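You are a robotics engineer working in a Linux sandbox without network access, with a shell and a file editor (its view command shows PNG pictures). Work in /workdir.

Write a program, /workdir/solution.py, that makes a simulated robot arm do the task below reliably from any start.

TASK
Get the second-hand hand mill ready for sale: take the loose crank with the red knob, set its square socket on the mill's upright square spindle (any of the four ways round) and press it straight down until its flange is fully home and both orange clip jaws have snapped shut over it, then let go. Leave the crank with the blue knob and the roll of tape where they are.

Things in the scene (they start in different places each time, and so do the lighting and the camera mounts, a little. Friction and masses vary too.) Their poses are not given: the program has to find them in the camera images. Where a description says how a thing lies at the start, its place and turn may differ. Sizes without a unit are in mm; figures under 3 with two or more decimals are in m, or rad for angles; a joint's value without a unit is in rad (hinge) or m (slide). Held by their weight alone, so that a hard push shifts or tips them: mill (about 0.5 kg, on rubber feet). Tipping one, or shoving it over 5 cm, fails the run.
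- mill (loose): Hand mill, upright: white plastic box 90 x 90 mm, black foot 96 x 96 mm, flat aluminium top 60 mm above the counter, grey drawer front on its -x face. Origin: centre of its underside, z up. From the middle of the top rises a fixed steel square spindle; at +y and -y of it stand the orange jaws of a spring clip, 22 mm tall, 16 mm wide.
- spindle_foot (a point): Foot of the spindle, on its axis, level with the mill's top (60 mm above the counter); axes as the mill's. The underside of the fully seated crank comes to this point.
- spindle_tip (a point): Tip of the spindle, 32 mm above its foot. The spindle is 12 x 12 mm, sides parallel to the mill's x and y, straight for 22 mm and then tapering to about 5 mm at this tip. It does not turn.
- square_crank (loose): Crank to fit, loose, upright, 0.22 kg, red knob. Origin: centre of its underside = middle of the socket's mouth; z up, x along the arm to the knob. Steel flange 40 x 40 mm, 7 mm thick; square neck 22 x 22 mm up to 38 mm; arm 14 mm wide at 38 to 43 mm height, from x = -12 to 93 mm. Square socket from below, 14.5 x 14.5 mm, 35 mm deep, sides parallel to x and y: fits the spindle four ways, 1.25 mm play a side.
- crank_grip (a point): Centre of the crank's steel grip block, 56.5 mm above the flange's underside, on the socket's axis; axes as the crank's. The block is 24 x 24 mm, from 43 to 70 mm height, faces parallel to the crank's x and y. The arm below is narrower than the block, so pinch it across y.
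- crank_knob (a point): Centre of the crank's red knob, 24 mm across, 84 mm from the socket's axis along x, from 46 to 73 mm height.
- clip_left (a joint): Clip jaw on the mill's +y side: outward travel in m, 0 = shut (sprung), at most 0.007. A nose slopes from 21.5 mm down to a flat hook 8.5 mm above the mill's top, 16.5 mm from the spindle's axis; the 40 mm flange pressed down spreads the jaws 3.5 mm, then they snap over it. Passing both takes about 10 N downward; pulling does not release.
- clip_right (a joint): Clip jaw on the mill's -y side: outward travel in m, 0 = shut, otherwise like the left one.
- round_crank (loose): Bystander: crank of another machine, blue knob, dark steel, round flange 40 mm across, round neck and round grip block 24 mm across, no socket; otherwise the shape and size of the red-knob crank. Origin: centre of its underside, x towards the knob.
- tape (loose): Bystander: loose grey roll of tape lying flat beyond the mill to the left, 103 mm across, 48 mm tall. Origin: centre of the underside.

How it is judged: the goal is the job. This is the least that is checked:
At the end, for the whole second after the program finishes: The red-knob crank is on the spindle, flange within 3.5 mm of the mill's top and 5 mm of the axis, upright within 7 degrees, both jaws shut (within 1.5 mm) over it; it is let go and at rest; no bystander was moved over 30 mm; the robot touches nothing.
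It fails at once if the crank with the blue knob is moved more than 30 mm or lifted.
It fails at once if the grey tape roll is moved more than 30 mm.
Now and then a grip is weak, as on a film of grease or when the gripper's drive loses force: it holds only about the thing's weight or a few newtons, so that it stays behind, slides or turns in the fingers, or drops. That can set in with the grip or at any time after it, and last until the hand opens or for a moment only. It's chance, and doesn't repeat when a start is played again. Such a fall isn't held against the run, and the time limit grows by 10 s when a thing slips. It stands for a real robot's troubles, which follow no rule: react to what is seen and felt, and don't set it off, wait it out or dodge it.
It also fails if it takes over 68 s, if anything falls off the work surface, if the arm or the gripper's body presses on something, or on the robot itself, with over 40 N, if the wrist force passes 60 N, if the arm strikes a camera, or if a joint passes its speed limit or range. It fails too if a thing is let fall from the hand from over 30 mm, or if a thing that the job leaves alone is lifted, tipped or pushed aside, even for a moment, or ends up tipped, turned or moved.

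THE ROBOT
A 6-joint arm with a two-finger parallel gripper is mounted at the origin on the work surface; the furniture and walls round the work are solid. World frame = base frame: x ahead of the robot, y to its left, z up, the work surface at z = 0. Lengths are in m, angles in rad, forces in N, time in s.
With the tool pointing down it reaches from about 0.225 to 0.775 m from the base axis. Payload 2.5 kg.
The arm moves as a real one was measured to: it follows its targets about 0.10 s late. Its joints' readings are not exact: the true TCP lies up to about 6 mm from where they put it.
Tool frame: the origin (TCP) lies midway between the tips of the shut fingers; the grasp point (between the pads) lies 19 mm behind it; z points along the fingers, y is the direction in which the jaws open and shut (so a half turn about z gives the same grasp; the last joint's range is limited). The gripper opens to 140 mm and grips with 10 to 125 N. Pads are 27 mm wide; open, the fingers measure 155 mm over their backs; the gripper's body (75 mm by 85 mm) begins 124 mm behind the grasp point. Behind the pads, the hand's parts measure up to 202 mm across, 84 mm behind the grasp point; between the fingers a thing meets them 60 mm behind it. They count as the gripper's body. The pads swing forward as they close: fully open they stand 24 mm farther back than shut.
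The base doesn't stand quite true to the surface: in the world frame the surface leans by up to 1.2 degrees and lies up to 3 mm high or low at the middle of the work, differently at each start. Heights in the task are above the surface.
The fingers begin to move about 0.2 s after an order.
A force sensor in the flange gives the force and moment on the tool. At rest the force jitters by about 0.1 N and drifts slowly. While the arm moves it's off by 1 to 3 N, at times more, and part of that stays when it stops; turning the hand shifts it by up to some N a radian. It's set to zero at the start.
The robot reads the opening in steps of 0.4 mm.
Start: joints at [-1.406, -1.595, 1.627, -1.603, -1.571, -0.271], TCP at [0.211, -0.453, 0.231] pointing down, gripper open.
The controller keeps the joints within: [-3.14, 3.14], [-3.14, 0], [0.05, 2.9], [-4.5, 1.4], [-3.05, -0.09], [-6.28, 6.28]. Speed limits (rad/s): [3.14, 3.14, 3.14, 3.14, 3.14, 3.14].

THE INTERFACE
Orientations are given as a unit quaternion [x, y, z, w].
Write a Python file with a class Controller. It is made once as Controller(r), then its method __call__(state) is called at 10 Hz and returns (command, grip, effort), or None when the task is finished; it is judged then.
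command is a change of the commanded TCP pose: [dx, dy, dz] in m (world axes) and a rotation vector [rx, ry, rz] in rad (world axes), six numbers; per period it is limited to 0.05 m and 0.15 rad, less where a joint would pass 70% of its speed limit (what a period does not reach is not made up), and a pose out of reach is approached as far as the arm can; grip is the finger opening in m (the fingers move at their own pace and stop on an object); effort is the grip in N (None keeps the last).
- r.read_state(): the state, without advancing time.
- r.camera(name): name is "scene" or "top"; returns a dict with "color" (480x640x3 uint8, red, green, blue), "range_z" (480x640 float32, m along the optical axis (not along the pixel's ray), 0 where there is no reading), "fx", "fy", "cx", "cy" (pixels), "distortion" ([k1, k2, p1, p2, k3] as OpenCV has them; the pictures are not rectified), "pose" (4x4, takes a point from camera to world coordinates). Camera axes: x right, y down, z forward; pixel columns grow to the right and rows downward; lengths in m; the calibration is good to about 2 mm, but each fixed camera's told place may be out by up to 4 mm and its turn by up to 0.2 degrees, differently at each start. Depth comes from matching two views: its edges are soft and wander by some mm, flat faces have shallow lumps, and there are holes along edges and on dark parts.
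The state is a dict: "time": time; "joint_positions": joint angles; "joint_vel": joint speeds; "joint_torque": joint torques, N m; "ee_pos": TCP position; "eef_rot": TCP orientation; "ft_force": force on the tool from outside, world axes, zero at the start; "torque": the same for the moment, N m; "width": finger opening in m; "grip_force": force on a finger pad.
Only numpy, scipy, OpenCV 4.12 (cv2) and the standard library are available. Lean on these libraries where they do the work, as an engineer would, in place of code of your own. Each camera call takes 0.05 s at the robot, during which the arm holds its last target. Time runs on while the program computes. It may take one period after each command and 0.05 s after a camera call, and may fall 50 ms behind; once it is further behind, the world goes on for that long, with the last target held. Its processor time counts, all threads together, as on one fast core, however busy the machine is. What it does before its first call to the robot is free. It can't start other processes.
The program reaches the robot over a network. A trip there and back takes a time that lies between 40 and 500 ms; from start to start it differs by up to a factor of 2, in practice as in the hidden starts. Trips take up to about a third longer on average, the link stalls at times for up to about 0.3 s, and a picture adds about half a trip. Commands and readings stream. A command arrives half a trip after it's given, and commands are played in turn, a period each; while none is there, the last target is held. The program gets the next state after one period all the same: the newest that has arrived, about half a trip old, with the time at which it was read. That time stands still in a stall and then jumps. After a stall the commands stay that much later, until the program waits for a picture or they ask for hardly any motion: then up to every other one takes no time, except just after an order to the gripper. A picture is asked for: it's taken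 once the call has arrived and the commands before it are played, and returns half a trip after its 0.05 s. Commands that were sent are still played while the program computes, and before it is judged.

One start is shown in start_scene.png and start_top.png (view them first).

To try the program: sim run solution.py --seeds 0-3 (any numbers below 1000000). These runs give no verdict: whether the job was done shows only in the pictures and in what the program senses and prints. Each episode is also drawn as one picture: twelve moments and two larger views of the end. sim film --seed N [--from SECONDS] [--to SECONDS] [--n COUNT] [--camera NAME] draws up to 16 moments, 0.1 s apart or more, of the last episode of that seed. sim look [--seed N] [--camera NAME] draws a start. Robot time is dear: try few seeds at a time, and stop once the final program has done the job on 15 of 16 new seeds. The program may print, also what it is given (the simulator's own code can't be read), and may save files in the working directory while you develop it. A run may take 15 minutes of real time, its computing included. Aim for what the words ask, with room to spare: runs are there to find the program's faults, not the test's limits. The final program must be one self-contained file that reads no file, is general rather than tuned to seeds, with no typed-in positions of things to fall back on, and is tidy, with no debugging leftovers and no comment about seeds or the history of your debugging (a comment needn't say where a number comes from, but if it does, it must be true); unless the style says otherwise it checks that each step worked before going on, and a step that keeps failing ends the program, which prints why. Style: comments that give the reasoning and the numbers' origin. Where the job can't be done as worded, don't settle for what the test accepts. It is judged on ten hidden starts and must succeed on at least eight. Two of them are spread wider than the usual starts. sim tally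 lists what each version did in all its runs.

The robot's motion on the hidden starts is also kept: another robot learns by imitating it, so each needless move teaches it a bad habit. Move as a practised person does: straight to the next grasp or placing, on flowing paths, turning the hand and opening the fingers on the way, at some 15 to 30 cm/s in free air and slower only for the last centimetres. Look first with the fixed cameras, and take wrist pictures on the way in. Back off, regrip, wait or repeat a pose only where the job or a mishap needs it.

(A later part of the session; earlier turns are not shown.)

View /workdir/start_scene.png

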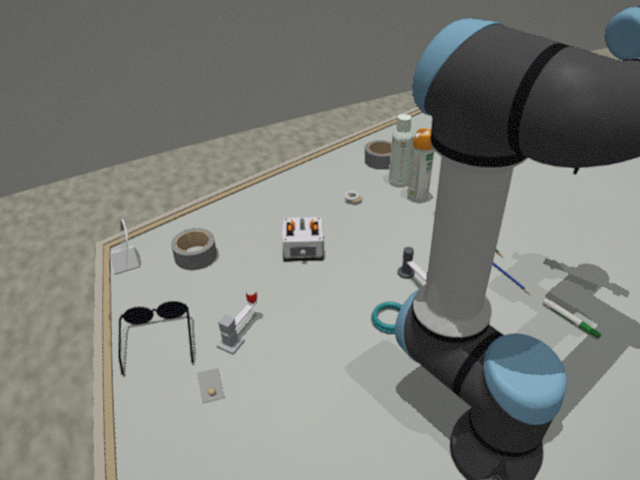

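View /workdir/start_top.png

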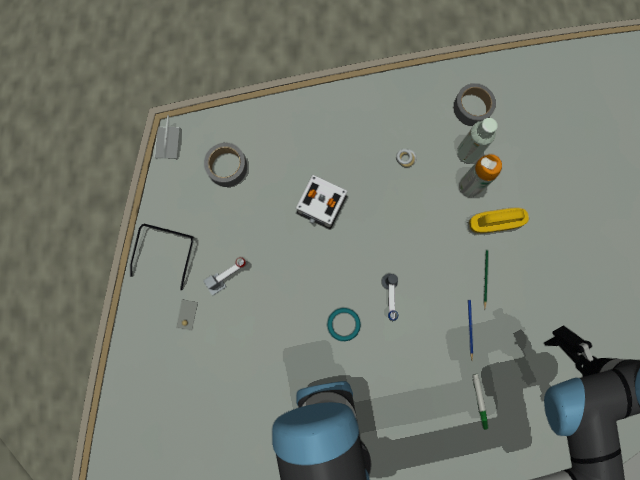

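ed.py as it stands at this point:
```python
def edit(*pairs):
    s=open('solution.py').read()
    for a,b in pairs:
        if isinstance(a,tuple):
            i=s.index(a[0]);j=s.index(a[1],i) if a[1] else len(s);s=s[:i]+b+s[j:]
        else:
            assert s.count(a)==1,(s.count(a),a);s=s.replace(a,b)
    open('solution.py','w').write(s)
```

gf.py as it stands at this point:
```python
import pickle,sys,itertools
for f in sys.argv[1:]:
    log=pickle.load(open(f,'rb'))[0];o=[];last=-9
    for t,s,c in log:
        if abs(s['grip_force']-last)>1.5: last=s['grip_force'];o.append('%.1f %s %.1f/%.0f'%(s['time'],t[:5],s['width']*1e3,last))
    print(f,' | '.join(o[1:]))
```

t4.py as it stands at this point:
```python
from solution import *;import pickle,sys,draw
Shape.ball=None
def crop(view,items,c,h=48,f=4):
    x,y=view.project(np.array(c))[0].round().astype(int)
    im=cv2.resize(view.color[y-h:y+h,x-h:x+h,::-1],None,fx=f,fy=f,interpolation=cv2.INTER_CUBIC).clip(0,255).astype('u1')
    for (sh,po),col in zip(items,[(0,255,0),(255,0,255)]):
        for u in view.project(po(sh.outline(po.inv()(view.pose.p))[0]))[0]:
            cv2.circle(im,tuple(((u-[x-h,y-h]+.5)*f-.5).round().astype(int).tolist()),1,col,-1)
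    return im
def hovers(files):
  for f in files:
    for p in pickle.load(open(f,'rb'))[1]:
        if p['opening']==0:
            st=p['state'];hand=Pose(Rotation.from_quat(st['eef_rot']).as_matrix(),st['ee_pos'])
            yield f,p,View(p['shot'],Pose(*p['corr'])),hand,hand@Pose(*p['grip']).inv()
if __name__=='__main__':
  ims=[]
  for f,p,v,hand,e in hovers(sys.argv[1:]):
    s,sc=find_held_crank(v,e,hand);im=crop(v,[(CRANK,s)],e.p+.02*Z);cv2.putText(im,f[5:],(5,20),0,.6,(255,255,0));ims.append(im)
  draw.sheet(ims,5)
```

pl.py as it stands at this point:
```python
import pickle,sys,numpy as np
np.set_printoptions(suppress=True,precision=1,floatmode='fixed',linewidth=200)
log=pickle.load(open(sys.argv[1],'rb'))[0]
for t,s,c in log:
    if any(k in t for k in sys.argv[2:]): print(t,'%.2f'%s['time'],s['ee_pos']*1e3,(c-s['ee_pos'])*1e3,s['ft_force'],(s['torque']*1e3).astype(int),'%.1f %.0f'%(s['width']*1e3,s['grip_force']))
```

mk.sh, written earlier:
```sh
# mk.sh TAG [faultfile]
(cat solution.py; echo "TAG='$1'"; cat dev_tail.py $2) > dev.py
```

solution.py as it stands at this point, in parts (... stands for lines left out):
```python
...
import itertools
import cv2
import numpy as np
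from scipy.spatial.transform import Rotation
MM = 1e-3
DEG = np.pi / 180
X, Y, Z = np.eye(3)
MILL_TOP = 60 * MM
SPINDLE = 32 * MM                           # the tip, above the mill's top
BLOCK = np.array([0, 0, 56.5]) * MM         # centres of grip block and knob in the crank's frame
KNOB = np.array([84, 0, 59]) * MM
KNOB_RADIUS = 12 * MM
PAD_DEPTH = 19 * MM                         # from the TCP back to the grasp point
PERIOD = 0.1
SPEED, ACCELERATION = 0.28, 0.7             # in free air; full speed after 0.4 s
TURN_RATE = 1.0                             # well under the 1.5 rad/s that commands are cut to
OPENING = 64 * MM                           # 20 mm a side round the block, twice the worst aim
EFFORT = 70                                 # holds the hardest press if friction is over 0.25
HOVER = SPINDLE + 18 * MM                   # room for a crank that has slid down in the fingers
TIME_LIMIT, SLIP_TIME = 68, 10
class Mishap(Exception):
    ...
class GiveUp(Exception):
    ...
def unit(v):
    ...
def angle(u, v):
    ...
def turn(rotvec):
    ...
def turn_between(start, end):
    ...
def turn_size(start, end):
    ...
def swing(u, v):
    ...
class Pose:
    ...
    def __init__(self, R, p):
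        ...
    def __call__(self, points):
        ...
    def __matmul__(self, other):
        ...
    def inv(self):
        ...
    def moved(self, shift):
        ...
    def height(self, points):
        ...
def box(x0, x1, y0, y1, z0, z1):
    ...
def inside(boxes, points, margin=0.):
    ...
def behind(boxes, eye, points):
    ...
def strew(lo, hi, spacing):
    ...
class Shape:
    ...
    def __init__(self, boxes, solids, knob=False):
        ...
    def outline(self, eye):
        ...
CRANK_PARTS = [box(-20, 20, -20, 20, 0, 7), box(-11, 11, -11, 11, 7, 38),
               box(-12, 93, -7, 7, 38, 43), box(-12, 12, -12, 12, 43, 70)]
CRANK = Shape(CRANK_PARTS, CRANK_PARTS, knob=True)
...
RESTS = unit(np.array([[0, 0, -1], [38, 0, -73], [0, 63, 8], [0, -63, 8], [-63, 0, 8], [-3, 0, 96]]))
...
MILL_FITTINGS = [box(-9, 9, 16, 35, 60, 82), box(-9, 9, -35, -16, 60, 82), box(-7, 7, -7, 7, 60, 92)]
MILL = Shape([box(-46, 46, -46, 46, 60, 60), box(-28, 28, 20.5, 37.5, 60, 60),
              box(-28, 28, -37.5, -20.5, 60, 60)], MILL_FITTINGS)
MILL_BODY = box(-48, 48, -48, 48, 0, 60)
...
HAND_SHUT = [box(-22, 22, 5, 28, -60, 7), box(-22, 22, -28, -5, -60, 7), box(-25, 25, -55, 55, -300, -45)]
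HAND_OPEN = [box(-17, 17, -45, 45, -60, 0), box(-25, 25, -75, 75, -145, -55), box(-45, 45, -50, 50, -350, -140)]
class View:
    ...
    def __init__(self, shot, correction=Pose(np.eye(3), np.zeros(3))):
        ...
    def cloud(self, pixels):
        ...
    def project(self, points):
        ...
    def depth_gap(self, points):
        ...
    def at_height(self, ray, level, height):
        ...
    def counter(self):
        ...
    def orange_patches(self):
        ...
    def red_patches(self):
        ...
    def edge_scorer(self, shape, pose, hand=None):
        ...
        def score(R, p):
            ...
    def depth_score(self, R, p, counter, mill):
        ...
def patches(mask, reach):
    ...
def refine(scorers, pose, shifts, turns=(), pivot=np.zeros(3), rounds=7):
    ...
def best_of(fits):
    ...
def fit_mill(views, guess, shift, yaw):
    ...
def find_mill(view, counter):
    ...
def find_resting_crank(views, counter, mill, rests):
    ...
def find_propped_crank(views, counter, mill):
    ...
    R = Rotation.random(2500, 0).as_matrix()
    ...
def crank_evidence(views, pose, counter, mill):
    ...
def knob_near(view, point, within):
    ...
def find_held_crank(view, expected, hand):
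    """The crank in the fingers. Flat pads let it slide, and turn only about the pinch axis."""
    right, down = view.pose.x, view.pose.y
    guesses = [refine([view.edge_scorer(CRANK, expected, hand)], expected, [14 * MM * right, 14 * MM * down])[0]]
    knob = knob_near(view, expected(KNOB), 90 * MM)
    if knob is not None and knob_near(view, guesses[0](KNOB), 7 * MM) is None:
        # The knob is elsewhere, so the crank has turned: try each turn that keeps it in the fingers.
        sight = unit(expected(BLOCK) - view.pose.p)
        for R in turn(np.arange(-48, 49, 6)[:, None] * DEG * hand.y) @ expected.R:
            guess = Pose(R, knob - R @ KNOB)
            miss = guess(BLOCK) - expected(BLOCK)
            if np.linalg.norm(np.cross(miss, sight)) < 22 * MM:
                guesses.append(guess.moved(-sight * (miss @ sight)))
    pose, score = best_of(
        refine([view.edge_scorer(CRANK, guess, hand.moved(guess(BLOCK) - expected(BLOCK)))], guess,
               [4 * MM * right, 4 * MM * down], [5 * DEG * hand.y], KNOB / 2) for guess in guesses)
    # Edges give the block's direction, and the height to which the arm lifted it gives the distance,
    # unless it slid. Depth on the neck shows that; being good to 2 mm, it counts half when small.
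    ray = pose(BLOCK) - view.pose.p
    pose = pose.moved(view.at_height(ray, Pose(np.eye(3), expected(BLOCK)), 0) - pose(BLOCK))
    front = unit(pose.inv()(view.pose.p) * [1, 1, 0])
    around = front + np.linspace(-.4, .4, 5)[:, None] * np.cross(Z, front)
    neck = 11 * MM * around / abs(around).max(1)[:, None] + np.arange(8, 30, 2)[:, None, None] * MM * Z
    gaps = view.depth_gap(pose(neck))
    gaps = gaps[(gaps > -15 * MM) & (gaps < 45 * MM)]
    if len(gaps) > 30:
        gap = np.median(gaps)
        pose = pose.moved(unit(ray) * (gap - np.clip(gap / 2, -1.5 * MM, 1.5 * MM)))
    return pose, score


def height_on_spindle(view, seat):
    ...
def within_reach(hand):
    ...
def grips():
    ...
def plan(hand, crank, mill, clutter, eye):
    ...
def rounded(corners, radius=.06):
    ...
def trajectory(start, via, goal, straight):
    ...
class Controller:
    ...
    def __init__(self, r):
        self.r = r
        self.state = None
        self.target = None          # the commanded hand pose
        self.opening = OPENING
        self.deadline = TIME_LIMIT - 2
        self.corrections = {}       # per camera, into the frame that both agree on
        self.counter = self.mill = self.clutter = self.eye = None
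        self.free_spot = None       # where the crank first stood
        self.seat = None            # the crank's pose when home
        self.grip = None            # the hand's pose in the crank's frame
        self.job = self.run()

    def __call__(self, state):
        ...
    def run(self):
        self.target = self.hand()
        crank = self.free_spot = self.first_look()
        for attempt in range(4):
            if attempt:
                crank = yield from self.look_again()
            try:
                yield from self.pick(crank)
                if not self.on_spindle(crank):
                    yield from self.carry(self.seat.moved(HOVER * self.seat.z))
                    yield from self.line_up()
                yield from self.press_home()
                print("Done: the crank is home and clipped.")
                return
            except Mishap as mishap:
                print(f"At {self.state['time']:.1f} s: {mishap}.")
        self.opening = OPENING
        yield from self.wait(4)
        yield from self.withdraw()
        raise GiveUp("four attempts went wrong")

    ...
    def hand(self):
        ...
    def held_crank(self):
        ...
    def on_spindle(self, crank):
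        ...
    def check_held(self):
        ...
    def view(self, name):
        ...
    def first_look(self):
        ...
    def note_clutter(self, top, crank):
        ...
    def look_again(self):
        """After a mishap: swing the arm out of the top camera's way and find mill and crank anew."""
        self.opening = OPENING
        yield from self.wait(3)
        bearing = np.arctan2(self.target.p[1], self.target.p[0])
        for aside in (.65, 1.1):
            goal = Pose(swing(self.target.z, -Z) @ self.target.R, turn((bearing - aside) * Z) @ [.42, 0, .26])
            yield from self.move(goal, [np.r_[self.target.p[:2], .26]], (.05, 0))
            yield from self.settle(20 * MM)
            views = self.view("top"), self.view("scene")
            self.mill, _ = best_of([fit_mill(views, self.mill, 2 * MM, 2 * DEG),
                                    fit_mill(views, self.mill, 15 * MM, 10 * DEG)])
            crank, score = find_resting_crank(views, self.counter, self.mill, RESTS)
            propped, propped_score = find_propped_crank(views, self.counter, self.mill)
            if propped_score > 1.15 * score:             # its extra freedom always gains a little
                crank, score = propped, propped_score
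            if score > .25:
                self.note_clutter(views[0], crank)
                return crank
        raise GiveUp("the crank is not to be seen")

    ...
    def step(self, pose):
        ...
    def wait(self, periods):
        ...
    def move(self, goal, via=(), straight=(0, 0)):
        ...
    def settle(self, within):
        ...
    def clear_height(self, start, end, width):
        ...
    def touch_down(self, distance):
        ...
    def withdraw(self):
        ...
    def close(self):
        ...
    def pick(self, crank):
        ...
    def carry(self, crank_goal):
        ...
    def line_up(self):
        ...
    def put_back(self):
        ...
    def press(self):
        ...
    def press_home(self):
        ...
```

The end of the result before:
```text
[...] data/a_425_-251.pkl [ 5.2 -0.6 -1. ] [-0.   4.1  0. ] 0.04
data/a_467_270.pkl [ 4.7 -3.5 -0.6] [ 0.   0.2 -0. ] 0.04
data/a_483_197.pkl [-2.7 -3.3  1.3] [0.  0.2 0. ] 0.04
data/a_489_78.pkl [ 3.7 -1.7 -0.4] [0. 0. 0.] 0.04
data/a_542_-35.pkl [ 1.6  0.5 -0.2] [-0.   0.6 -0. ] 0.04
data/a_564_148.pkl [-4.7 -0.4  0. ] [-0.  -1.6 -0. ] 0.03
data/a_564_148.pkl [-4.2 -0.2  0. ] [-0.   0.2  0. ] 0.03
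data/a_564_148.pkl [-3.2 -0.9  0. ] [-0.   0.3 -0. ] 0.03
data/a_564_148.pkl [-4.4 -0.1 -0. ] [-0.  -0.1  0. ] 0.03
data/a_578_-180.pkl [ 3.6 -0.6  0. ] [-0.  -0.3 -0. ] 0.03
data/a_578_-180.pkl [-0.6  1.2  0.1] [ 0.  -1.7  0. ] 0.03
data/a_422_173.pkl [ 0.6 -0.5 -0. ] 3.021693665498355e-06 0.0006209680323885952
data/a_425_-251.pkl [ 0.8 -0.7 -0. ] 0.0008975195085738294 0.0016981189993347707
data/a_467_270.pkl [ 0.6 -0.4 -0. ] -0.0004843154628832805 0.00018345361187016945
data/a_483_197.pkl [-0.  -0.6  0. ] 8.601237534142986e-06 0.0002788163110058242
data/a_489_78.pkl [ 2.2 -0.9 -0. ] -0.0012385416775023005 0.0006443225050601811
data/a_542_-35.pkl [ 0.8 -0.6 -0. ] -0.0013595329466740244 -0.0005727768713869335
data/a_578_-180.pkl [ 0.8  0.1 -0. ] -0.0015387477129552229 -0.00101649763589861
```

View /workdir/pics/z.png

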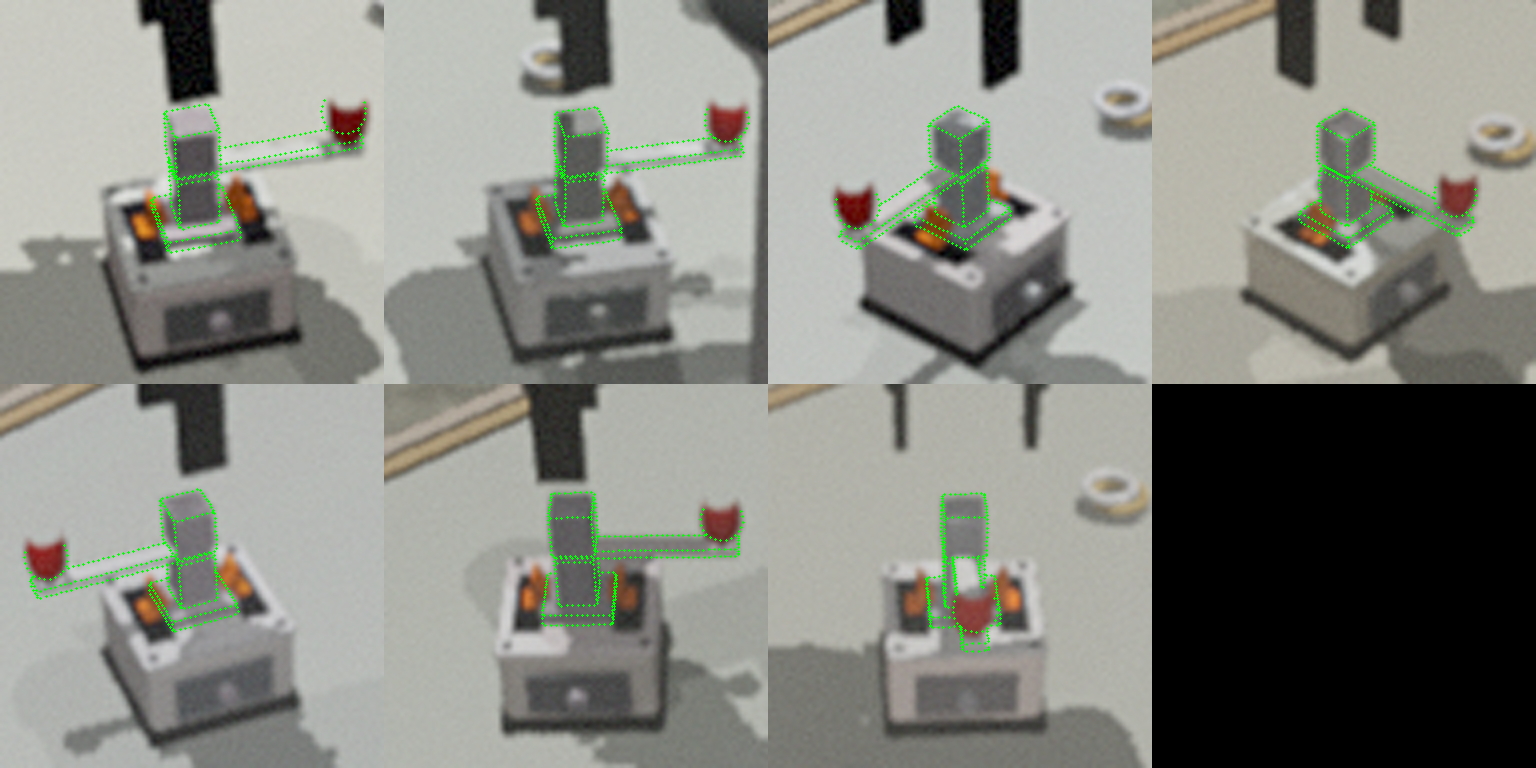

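```bash
cd /workdir; python3 - <<'E'
from ed import edit
edit(('''[5 * DEG * hand.y], KNOB / 2) for guess in guesses)''','''[5 * DEG * hand.y, 3 * DEG * hand.z], KNOB / 2, 10)
        for guess in guesses)'''),
("Flat pads let it slide, and turn only about the pinch axis.","Flat pads let it slide, and turn mainly about the pinch axis."),
("for aside in (.65, 1.1)","for aside in (.55, 1.)"),
("bearing = np.arctan2(self.target.p[1], self.target.p[0])\n",""),
('''        self.opening = OPENING
        yield from self.wait(3)
        ''','''        bearing = min(np.arctan2(pose.p[1], pose.p[0]) for pose in (self.hand(), self.target))
        self.opening = OPENING
        yield from self.wait(3)
'''),
)
E
cat > f_drop.py <<'E'
def fault(s,o,tag):
    if not hasattr(s,'frac'): s.frac=[.25,.5,.7,.85,1.,.4][int(s.free_spot.p[0]*1e5)%6];s.k=0
    if s.k==0 and ('carry' in tag or 'line_up' in tag):
        d=np.linalg.norm((s.target.p-s.free_spot.p)[:2])/np.linalg.norm((s.mill.p-s.free_spot.p)[:2])
        if d>s.frac or 'line_up' in tag: s.k=1;print('INJECT',s.frac,s.state['time'])
    if 0<s.k<4: s.k+=1;return o[0],.028,o[2]
    return o
Controller.fault=fault
E
sh mk.sh b f_drop.py; sim run dev.py --seeds 12-17 | grep -v drawn
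```

```text
seed 12: ran (24.57 s, 1.97 s of it while the program computed)
  peaks (forces smoothed over 0.04 s; joint_speed as a share of its limit): {'wrist_N': 14.39, 'joint_speed': 0.55}
  printed:
       find_mill ((array([654.5, -39.9,   1.8]), array([ 0., -0.,  1.])), 0.504)
       find_resting_crank ((array([490.3, 143.4,  -1.2]), array([0., 0., 1.])), 0.481)
    INJECT 0.5 5.5833
    At 6.4 s: the crank slipped out of the fingers.
       find_resting_crank ((array([561.6,  90.8,  21. ]), array([ 1. ,  0. , -0.1])), 0.881)
       find_propped_crank ((array([562.3,  90.7,  17.7]), array([ 1. ,  0. , -0.2])), 0.93)
       find_held_crank (array([-4.3,  1. , -0.1]), 3.5, 0.135)
       press home t 21.8 crank in seat [ 1.  -0.3  0.8]
       height_on_spindle 0.5
    Done: the crank is home and clipped.
    /workdir/data/b_490_143.pkl
seed 13: ran (22.55 s, 1.51 s of it while the program computed)
  peaks (forces smoothed over 0.04 s; joint_speed as a share of its limit): {'wrist_N': 22.65, 'joint_speed': 0.53}
  printed:
       find_mill ((array([549.6,  59.5,   0.3]), array([ 0., -0.,  1.])), 0.528)
       find_resting_crank ((array([462.3, -61.1,   1.1]), array([-0., -0.,  1.])), 0.497)
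    INJECT 0.5 4.8583
    At 5.6 s: the crank slipped out of the fingers.
       find_resting_crank ((array([355.6, -50.1,  23.1]), array([-0. , -1. , -0.1])), 0.617)
       find_propped_crank ((array([356.5, -48.6,  36.4]), array([ 0. , -0.9, -0.4])), 0.725)
       find_held_crank (array([-2.8,  2.8, -0.8]), 6.2, 0.144)
       press home t 19.8 crank in seat [-1.9  1.   3.8]
       height_on_spindle 1.0
    Done: the crank is home and clipped.
    /workdir/data/b_462_-61.pkl
seed 14: ran (18.08 s, 1.73 s of it while the program computed)
  peaks (forces smoothed over 0.04 s; joint_speed as a share of its limit): {'wrist_N': 24.98, 'joint_speed': 0.41}
  printed:
       find_mill ((array([636.4,  31.6,   2.7]), array([ 0., -0.,  1.])), 0.459)
       find_resting_crank ((array([475.8, 304.2,  -2. ]), array([-0.,  0.,  1.])), 0.399)
    INJECT 1.0 6.9417
       find_held_crank (array([-6.4, -0.7,  0.7]), 1.8, 0.111)
    At 7.8 s: the crank slipped out of the fingers.
       find_resting_crank ((array([653.6,  38.9,  71.6]), array([ 0., -0., -1.])), 0.449)
       find_propped_crank ((array([641.4,  32. ,  62.8]), array([-0.1,  0. ,  1. ])), 0.886)
       press home t 15.4 crank in seat [2.6 1.2 1.4]
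       height_on_spindle -4.2
    Done: the crank is home and clipped.
    /workdir/data/b_475_304.pkl
seed 15: ran (29.3 s, 3.48 s of it while the program computed)
  peaks (forces smoothed over 0.04 s; joint_speed as a share of its limit): {'wrist_N': 13.49, 'joint_speed': 0.42}
  printed:
       find_mill ((array([613.6,  55.4,  -1.7]), array([ 0., -0.,  1.])), 0.39)
       find_resting_crank ((array([442.4, 260.8,   1.1]), array([ 0., -0.,  1.])), 0.417)
    At 5.2 s: the crank slipped out of the fingers.
       find_resting_crank ((array([445.2, 261.5,   1.1]), array([ 0., -0.,  1.])), 0.74)
       find_propped_crank ((array([445.6, 258.1,   1.2]), array([-0. ,  0.1,  1. ])), 0.747)
    INJECT 1.0 14.1583
       find_held_crank (array([ -0. ,  -2.4, -17.2]), 1.1, 0.073)
    At 15.2 s: the crank slipped out of the fingers.
       find_resting_crank ((array([612. ,  53.2,  68.1]), array([ 0.,  0., -1.])), 0.338)
       find_propped_crank ((array([614.8,  51.3,  69.8]), array([-0.3, -0. ,  0.9])), 0.822)
       find_held_crank (array([ 0. , -0.9,  2.1]), 2.6, 0.132)
       press home t 26.5 crank in seat [ 1.  -1.2  0.9]
       height_on_spindle -0.6
    Done: the crank is home and clipped.
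    /workdir/data/b_442_260.pkl
seed 16: ran (29.32 s, 3.35 s of it while the program computed)
  peaks (forces smoothed over 0.04 s; joint_speed as a share of its limit): {'wrist_N': 13.38, 'joint_speed': 0.41}
  printed:
       find_mill ((array([614.4, -96.1,   8.7]), array([0., 0., 1.])), 0.463)
       find_resting_crank ((array([ 547. , -201.5,    5.4]), array([0., 0., 1.])), 0.407)
    At 4.3 s: the crank slipped out of the fingers.
       find_resting_crank ((array([ 550.9, -204.1,    5.4]), array([0., 0., 1.])), 0.506)
       find_propped_crank ((array([ 550.5, -202.6,    4.2]), array([-0.,  0.,  1.])), 0.585)
    INJECT 0.85 12.0
    At 12.8 s: the crank slipped out of the fingers.
       find_resting_crank ((array([620.4, -63.9,  74.4]), array([ 0.,  0., -1.])), 0.388)
       find_propped_crank ((array([619.4, -93.6,  72.9]), array([-0.2, -0.1,  1. ])), 0.831)
       find_held_crank (array([1.6, 2.3, 1.3]), 4.4, 0.106)
       press blocked t 22.8 crank in seat [ 0.4  0.2 23.5]
    At 22.8 s: the socket missed the spindle.
       find_held_crank (array([-1.6,  1.5, -8.6]), 1.6, 0.096)
       press home t 26.5 crank in seat [-0.8  1.   0.7]
       height_on_spindle 0.1
    Done: the crank is home and clipped.
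    /workdir/data/b_546_-201.pkl
seed 17: ran (40.43 s, 1.8 s of it while the program computed)
  peaks (forces smoothed over 0.04 s; joint_speed as a share of its limit): {'wrist_N': 29.55, 'joint_speed': 0.38}
  printed:
       find_mill ((array([694.7, -28.9,  -1.6]), array([-0., -0.,  1.])), 0.457)
       find_resting_crank ((array([470. , 145.6,   1.5]), array([0., 0., 1.])), 0.407)
    INJECT 0.5 5.3333
    At 6.1 s: the crank slipped out of the fingers.
       find_resting_crank ((array([588.8,   1.6,  20.4]), array([ 1. ,  0. , -0.1])), 0.653)
       find_propped_crank ((array([589.8,   0.1,  19. ]), array([ 1. ,  0. , -0.1])), 0.684)
       find_held_crank (array([ 43.8, -20.7,   0. ]), 6.8, 0.001)
       press home t 21.1 crank in seat [-1.4 -1.  -2.3]
       height_on_spindle 12.0
    At 22.3 s: not surely home, 12 mm up; gripping afresh.
       press short t 26.0 crank in seat [-0.5 -1.6 11.4]
       height_on_spindle -15.2
    At 27.2 s: not surely home, -15 mm up; gripping afresh.
       press short t 28.9 crank in seat [ -2.2  -0.3 -14.8]
       height_on_spindle 12.0
    At 30.1 s: not surely home, 12 mm up; gripping afresh.
       press short t 32.5 crank in seat [-1.6 -1.1 11.4]
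       height_on_spindle 9.8
    At 33.7 s: not surely home, 10 mm up; gripping afresh.
       press short t 36.3 crank in seat [-2.  -0.6  9.3]
       height_on_spindle 12.0
    At 37.5 s: not surely home, 12 mm up; gripping afresh.
    Stopped: the crank will not go home.
    /workdir/data/b_469_145.pkl
6 run
```

```bash
cd /workdir; python3 gf.py data/b_*; cat > t7.py <<'E'
from t4 import *
ims=[]
for f in sys.argv[1:]:
    ps=[p for p in pickle.load(open(f,'rb'))[1][2:] if p['name']=='scene']
    ps=ps[-4:] if len(ps)<6 else ps[:3]+ps[-1:]
    r=[crop(View(p['shot'],Pose(*p['corr'])),[],p['mill'][1]+.1*Z,80,3) for p in ps]
    ims+=r+[r[0]*0]*(4-len(r))
draw.sheet([cv2.resize(i,(360,360),interpolation=cv2.INTER_AREA) for i in ims],4)
E
python3 t7.py data/b_*; python3 pl.py data/b_469_145.pkl "" | awk '($2>16&&$2<26.5&&NR%2)'; python3 pl.py data/b_475_304.pkl "" | awk '($2>13.5&&$2<16.5)'
```

View /workdir/pics/z.png

```text
data/b_442_260.pkl 4.7 carry 21.2/70 | 4.9 carry 22.7/36 | 5.0 carry 23.4/8 | 5.1 carry 23.4/5 | 5.2 look_ 1.1/0 | 12.3 carry 21.2/70 | 14.5 press 27.2/0 | 22.0 carry 21.5/72 | 26.6 press 21.5/73 | 26.8 press 29.5/0
data/b_462_-61.pkl 3.6 carry 21.2/70 | 4.7 carry 23.1/19 | 4.8 carry 20.8/75 | 5.2 carry 24.6/0 | 13.2 carry 19.7/71 | 20.2 press 31.4/0
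data/b_469_145.pkl 4.1 carry 21.2/71 | 5.6 carry 25.3/0 | 14.1 carry 20.0/70 | 21.4 press 25.7/0 | 23.8 press 20.0/50 | 23.9 press 18.5/70 | 24.3 press 18.5/71 | 26.3 press 18.5/70 | 26.4 press 38.9/0 | 28.9 press 20.8/70 | 29.2 press 24.6/1 | 31.5 press 18.5/70 | 31.9 press 18.5/71 | 32.8 press 22.7/16 | 32.9 press 47.2/0 | 35.3 press 18.9/70 | 35.7 press 18.9/72 | 36.6 press 24.9/0 | 39.1  18.5/69
data/b_475_304.pkl 4.8 carry 21.2/70 | 7.3 press 28.0/0 | 7.9 look_ 0.0/2 | 8.1 look_ 6.0/0 | 14.9 press 21.2/71 | 15.3 press 21.2/72 | 15.7 press 29.1/0
data/b_490_143.pkl 4.5 pick/ 27.2/2 | 4.6 carry 21.2/70 | 4.8 carry 22.7/36 | 4.9 carry 20.8/76 | 6.0 carry 27.6/0 | 15.3 carry 19.7/70 | 22.1 press 20.8/56 | 22.2 press 44.2/0
data/b_546_-201.pkl 3.8 carry 21.2/71 | 4.0 carry 21.9/51 | 4.1 carry 23.4/11 | 4.2 carry 23.4/8 | 4.3 look_ 2.6/0 | 11.0 carry 21.2/71 | 12.3 carry 22.3/48 | 12.4 line_ 28.0/0 | 20.0 carry 21.2/72 | 26.8 press 22.3/50 | 26.9 press 45.7/0
carry/move 16.07 [620.5 -37.4 176.5] [50.9  3.2 -0.4] [-1.1 -4.3 -2.1] [1286 -152 -137] 20.0 70
carry/move 16.28 [646.2 -36.0 176.6] [46.4  3.0 -3.4] [-2.5 -5.4 -0.7] [1710 -310 -157] 20.0 70
carry/move 16.48 [673.2 -34.1 175.3] [23.2  1.3 -8.2] [ 0.4 -4.4 -1.0] [2143 -440 -141] 20.0 70
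line_up/settle 16.68 [693.0 -32.6 171.0] [ 3.5 -0.2 -3.9] [-0.4 -4.0  0.2] [2278 -477 -111] 20.0 70
press_home/move 16.88 [696.2 -32.7 166.7] [ 0.2 -0.1 -2.4] [-1.0 -4.7  0.1] [2275 -445 -167] 20.0 70
press_home/move 17.25 [696.4 -32.7 165.2] [ 0.1  0.1 -9.5] [-0.6 -4.9  0.9] [2183 -429 -188] 20.0 70
press_home/press 17.44 [696.4 -32.5 157.3] [ 0.1 -0.0 -4.0] [-0.1 -4.4  0.1] [2230 -435 -164] 20.0 70
press_home/press 17.64 [696.3 -32.5 153.4] [ 0.1 -0.0 -3.0] [-1.0 -4.4  0.6] [2210 -440 -159] 20.0 70
press_home/press 17.84 [696.4 -32.5 150.9] [ 0.1 -0.0 -3.6] [-0.6 -4.4  0.3] [2215 -445 -163] 20.0 70
press_home/press 18.04 [696.4 -32.4 147.9] [ 0.1 -0.0 -3.6] [-0.2 -4.6  0.2] [2211 -437 -166] 20.0 70
press_home/press 18.25 [696.3 -32.4 144.8] [ 0.1 -0.0 -3.5] [-0.2 -4.8  0.6] [2234 -433 -157] 20.0 70
press_home/press 18.44 [696.4 -32.3 141.9] [ 0.1 -0.0 -3.6] [-0.4 -4.9  0.7] [2248 -440 -172] 20.0 70
press_home/press 18.64 [696.4 -32.3 138.9] [ 0.1 -0.0 -3.6] [-0.7 -4.4  2.7] [1742 -295 -224] 20.0 70
press_home/press 18.84 [696.3 -32.2 136.1] [-0.5 -0.1 -3.7] [-2.2 -4.9  0.3] [2122   -5 -551] 20.0 70
press_home/press 19.04 [695.9 -32.2 133.0] [-0.2 -0.1 -3.3] [-0.5 -5.1  0.3] [2129 -418 -169] 20.0 70
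press_home/press 19.24 [695.6 -32.5 130.5] [-0.1 -0.3 -3.5] [-0.8 -6.1  2.0] [1396 -279 -171] 20.0 70
press_home/press 19.44 [695.6 -32.8 128.0] [-0.2 -0.0 -3.6] [-0.7 -5.2  4.6] [1112 -242 -170] 20.0 70
press_home/press 19.64 [695.6 -32.9 125.6] [-0.1  0.2 -3.6] [-0.6 -4.9  6.1] [ 761 -166 -196] 20.0 70
press_home/press 19.84 [695.5 -32.8 123.0] [-0.5  0.1 -2.9] [-1.0 -5.2  0.2] [1940 -392 -141] 20.0 70
press_home/press 20.04 [695.0 -32.7 120.5] [-0.1 -0.1 -1.8] [-0.8 -5.1  1.3] [1904 -422 -130] 20.0 70
press_home/press 20.24 [694.8 -32.8 119.0] [ 0.0 -0.0 -1.4] [-0.6 -4.9  1.6] [1926 -390 -155] 20.0 70
press_home/press 20.45 [694.8 -32.8 117.7] [ 0.1 -0.0 -1.3] [-0.5 -4.8  1.4] [1895 -383 -170] 20.0 70
press_home/press 20.64 [694.7 -32.7 116.3] [ 0.1 -0.1 -1.2] [-0.6 -4.6  0.7] [2225 -421 -167] 20.0 70
press_home/press 20.84 [694.7 -32.7 115.2] [ 0.1 -0.0 -1.3] [-0.9 -4.3  2.8] [1731 -285 -209] 20.0 70
press_home/press 21.04 [695.0 -32.9 114.9] [-0.4  0.4 -2.2] [-1.2 -3.3  9.3] [ 218  265 -394] 20.0 71
press_home 21.24 [695.2 -32.9 114.7] [-0.5  0.4  0.1] [-2.1 -2.9 16.3] [-1345   851  -667] 20.0 71
press_home 21.45 [694.7 -32.6 114.9] [-0.1  0.1 -0.1] [-0.4 -5.1  2.8] [1546 -297 -183] 25.7 0
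press_home/withdraw 21.64 [694.7 -32.5 114.8] [ 1.7 10.5  9.2] [-0.2 -4.9  2.7] [1611 -311 -181] 63.9 0
press_home/withdraw 21.84 [695.5 -26.6 120.0] [ 4.2 26.3 23.2] [-1.0 -5.0  1.4] [1612 -314 -184] 63.9 0
press_home/withdraw 22.05 [699.0  -6.1 138.0] [ 3.1 20.3 17.8] [-1.4 -4.4  2.2] [1625 -333 -177] 63.9 0
press_home/withdraw 22.24 [701.5  10.1 152.2] [1.4 9.6 8.4] [-0.8 -4.9  2.6] [1613 -322 -183] 63.9 0
press_home/move 22.60 [703.0  19.7 160.6] [ -2.2 -13.5  -8.1] [-0.3 -4.5  2.8] [1641 -342 -171] 63.9 0
press_home/move 22.80 [701.8  11.3 155.6] [ -4.8 -29.0 -17.5] [-0.4 -4.1  2.9] [1610 -344 -161] 63.9 0
press_home/move 23.00 [698.2 -10.7 142.3] [ -3.3 -19.9 -11.9] [-0.1 -4.5  2.9] [1605 -343 -173] 63.9 0
press_home/settle 23.20 [695.5 -27.2 132.4] [-0.9 -5.6 -3.4] [-0.2 -4.7  3.3] [1593 -326 -156] 63.9 0
press_home/close 23.40 [694.6 -32.4 129.3] [-0.0 -0.3 -0.2] [-0.4 -4.4  2.7] [1600 -320 -161] 63.9 0
press_home/close 23.60 [694.6 -32.8 129.1] [-0.0  0.0 -0.0] [-0.5 -4.2  2.8] [1609 -331 -149] 63.9 0
press_home/press 23.80 [694.6 -32.8 129.1] [-0.0  0.1 -1.4] [-0.9 -3.8  7.3] [ 618  -98 -218] 20.0 50
press_home/press 24.00 [694.8 -32.8 129.2] [-0.2  0.2 -4.0] [-1.7 -3.4  8.1] [ 475  102 -411] 18.5 70
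press_home/press 24.21 [695.3 -33.2 128.7] [-1.4  1.0 -4.0] [-3.4 -2.6 23.6] [-3040  1174  -956] 18.5 71
press_home/press 24.40 [695.4 -33.2 128.5] [-2.2  1.5 -4.0] [-2.7 -2.7 28.2] [-4263  1189  -759] 18.5 71
press_home/press 24.60 [695.0 -33.0 128.5] [-1.2  1.1 -4.0] [ 2.0 -5.4 27.6] [-4677    64   476] 18.5 71
press_home/press 24.80 [695.0 -32.9 128.5] [-0.3  0.5 -4.0] [ 2.4 -6.1 28.0] [-4859    99   508] 18.5 71
press_home/press 25.00 [695.5 -33.2 128.5] [-1.2  0.8 -4.0] [-3.8 -3.6 30.5] [-5079  1638 -1079] 18.5 71
press_home/press 25.20 [695.7 -33.4 128.4] [-2.4  1.3 -4.0] [-4.8 -2.3 31.1] [-4968  1868 -1376] 18.5 72
press_home/press 25.40 [695.3 -33.2 128.5] [-1.5  1.3 -4.0] [ 1.4 -4.0 28.3] [-4633   275   276] 18.5 71
press_home/press 25.60 [695.1 -33.0 128.5] [-0.4  0.9 -4.0] [ 3.2 -5.1 27.6] [-4737  -122   741] 18.5 71
press_home/press 25.80 [695.5 -33.2 128.5] [-0.9  0.7 -4.0] [-2.9 -5.1 29.5] [-5232  1303  -712] 18.5 71
press_home 26.00 [695.9 -33.3 128.4] [-1.7  0.7  0.0] [-6.7 -3.3 31.4] [-5257  2299 -1790] 18.5 72
press_home 26.20 [695.3 -33.3 128.8] [-1.2  0.7 -0.3] [ 1.1 -5.5 18.7] [-2649    56   207] 18.5 71
press_home/withdraw 26.40 [694.2 -32.6 128.6] [0.4 3.1 2.5] [-0.3 -4.7  2.4] [1629 -305 -181] 38.9 0
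pick/move 13.57 [578.4 -15.8 210.4] [ 41.9  36.3 -29.5] [-0.1  0.3 -0.0] [-47 167   0] 63.9 0
pick/move 13.67 [597.6   0.9 202.5] [ 30.6  25.6 -40.7] [1.0 1.3 0.4] [ 19 133  17] 63.9 0
pick/move 13.76 [612.5  13.5 190.0] [ 19.5  15.2 -46.2] [-0.6  1.1  0.7] [  4 103   2] 63.9 0
pick/move 13.87 [624.2  23.2 170.7] [  9.5   6.1 -42.0] [-0.0  0.2  0.4] [  0 131  -4] 63.9 0
pick/move 13.96 [629.6  27.2 153.8] [  5.6   2.7 -37.0] [1.0 1.3 0.1] [-46 183  11] 63.9 0
pick/move 14.07 [632.8  29.0 135.9] [  3.4   1.2 -27.8] [ 0.7  2.4 -0.3] [-99 229   9] 63.9 0
pick/move 14.17 [634.4  29.7 122.5] [  2.4   0.8 -20.0] [ 0.2  0.4 -0.4] [-86 223  20] 63.9 0
pick/move 14.26 [635.5  30.0 113.1] [  1.6   0.5 -13.1] [0.4 1.5 0.1] [-98 218   0] 63.9 0
pick/close 14.37 [636.4  30.4 105.3] [ 0.7  0.2 -5.2] [ 0.4  1.4 -0.5] [-80 230  14] 63.9 0
pick/close 14.47 [636.8  30.5 101.3] [ 0.3  0.0 -1.3] [-0.8  1.1 -0.1] [-93 238  12] 63.9 0
pick/close 14.57 [637.0  30.5 100.1] [ 0.1 -0.0 -0.0] [-0.4  0.8 -0.2] [-88 246  10] 63.9 0
pick/close 14.67 [637.1  30.6 100.0] [ 0.0 -0.0  0.0] [-0.1  1.0  0.0] [-104  238    7] 55.9 0
pick/close 14.77 [637.1  30.6 100.1] [ 0.0 -0.0  0.0] [-0.2  0.8 -0.2] [-95 232   4] 31.4 0
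press_home/press 14.87 [637.2  30.6 100.3] [-0.1 -0.0 -0.9] [-1.1  0.9  3.8] [  1 562   5] 21.2 71
press_home/press 14.97 [637.2  30.6 100.4] [-0.1 -0.0 -1.5] [-0.9  1.2  3.9] [ 30 549  14] 21.2 71
press_home/press 15.07 [637.3  30.6 100.2] [-0.3  0.0 -2.0] [-2.2  1.4  8.2] [244 901  22] 21.2 71
press_home/press 15.17 [637.5  30.6 100.1] [-1.0  0.1 -2.4] [-4.1  1.7 13.4] [ 433 1377   47] 21.2 72
press_home/press 15.27 [637.6  30.6  99.9] [-1.6  0.2 -2.9] [-5.1  2.3 18.3] [ 595 1709   70] 21.2 72
press_home 15.36 [637.6  30.7  99.8] [-1.6  0.2 -0.0] [-5.1  2.2 22.1] [ 605 1658   61] 21.2 73
press_home 15.47 [637.5  30.8  99.7] [-1.4  0.1  0.1] [-4.5  1.6 25.4] [ 490 1321   58] 21.2 73
press_home 15.57 [636.9  30.7 100.2] [-0.9  0.2 -0.5] [ 0.6 -0.2  6.8] [-300  -82  -33] 21.2 71
press_home 15.67 [636.3  30.8 100.1] [-0.3  0.1 -0.3] [-0.2  0.7  0.1] [-105  244    5] 29.1 0
press_home/withdraw 15.77 [636.0  30.9  99.8] [-0.5 -0.2  4.0] [0.1 0.8 0.2] [-98 250  11] 54.1 0
press_home/withdraw 15.87 [636.0  30.9  99.8] [-1.6 -0.6 13.9] [-0.0  0.7 -0.3] [-86 225   9] 63.9 0
press_home/withdraw 15.96 [635.7  30.8 101.7] [-3.0 -1.1 27.1] [-0.0  1.1 -0.9] [-85 223   9] 63.9 0
press_home/withdraw 16.07 [634.7  30.5 109.2] [-3.7 -1.4 33.6] [-0.5  1.0 -1.2] [-89 231  11] 63.9 0
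press_home/withdraw 16.16 [633.5  30.1 120.5] [-3.7 -1.4 33.2] [-0.4  0.8 -0.9] [-85 259   9] 63.9 0
press_home/withdraw 16.27 [631.9  29.4 136.1] [-3.1 -1.0 25.8] [-0.8  1.7 -0.8] [-70 246  10] 63.9 0
press_home/withdraw 16.37 [630.6  28.9 148.4] [-2.3 -0.7 18.6] [-0.2  1.7  0.2] [-83 245  11] 63.9 0
press_home/withdraw 16.47 [629.5  28.6 157.4] [-1.5 -0.5 11.9] [-0.3  0.8 -0.2] [-91 246  16] 63.9 0
```

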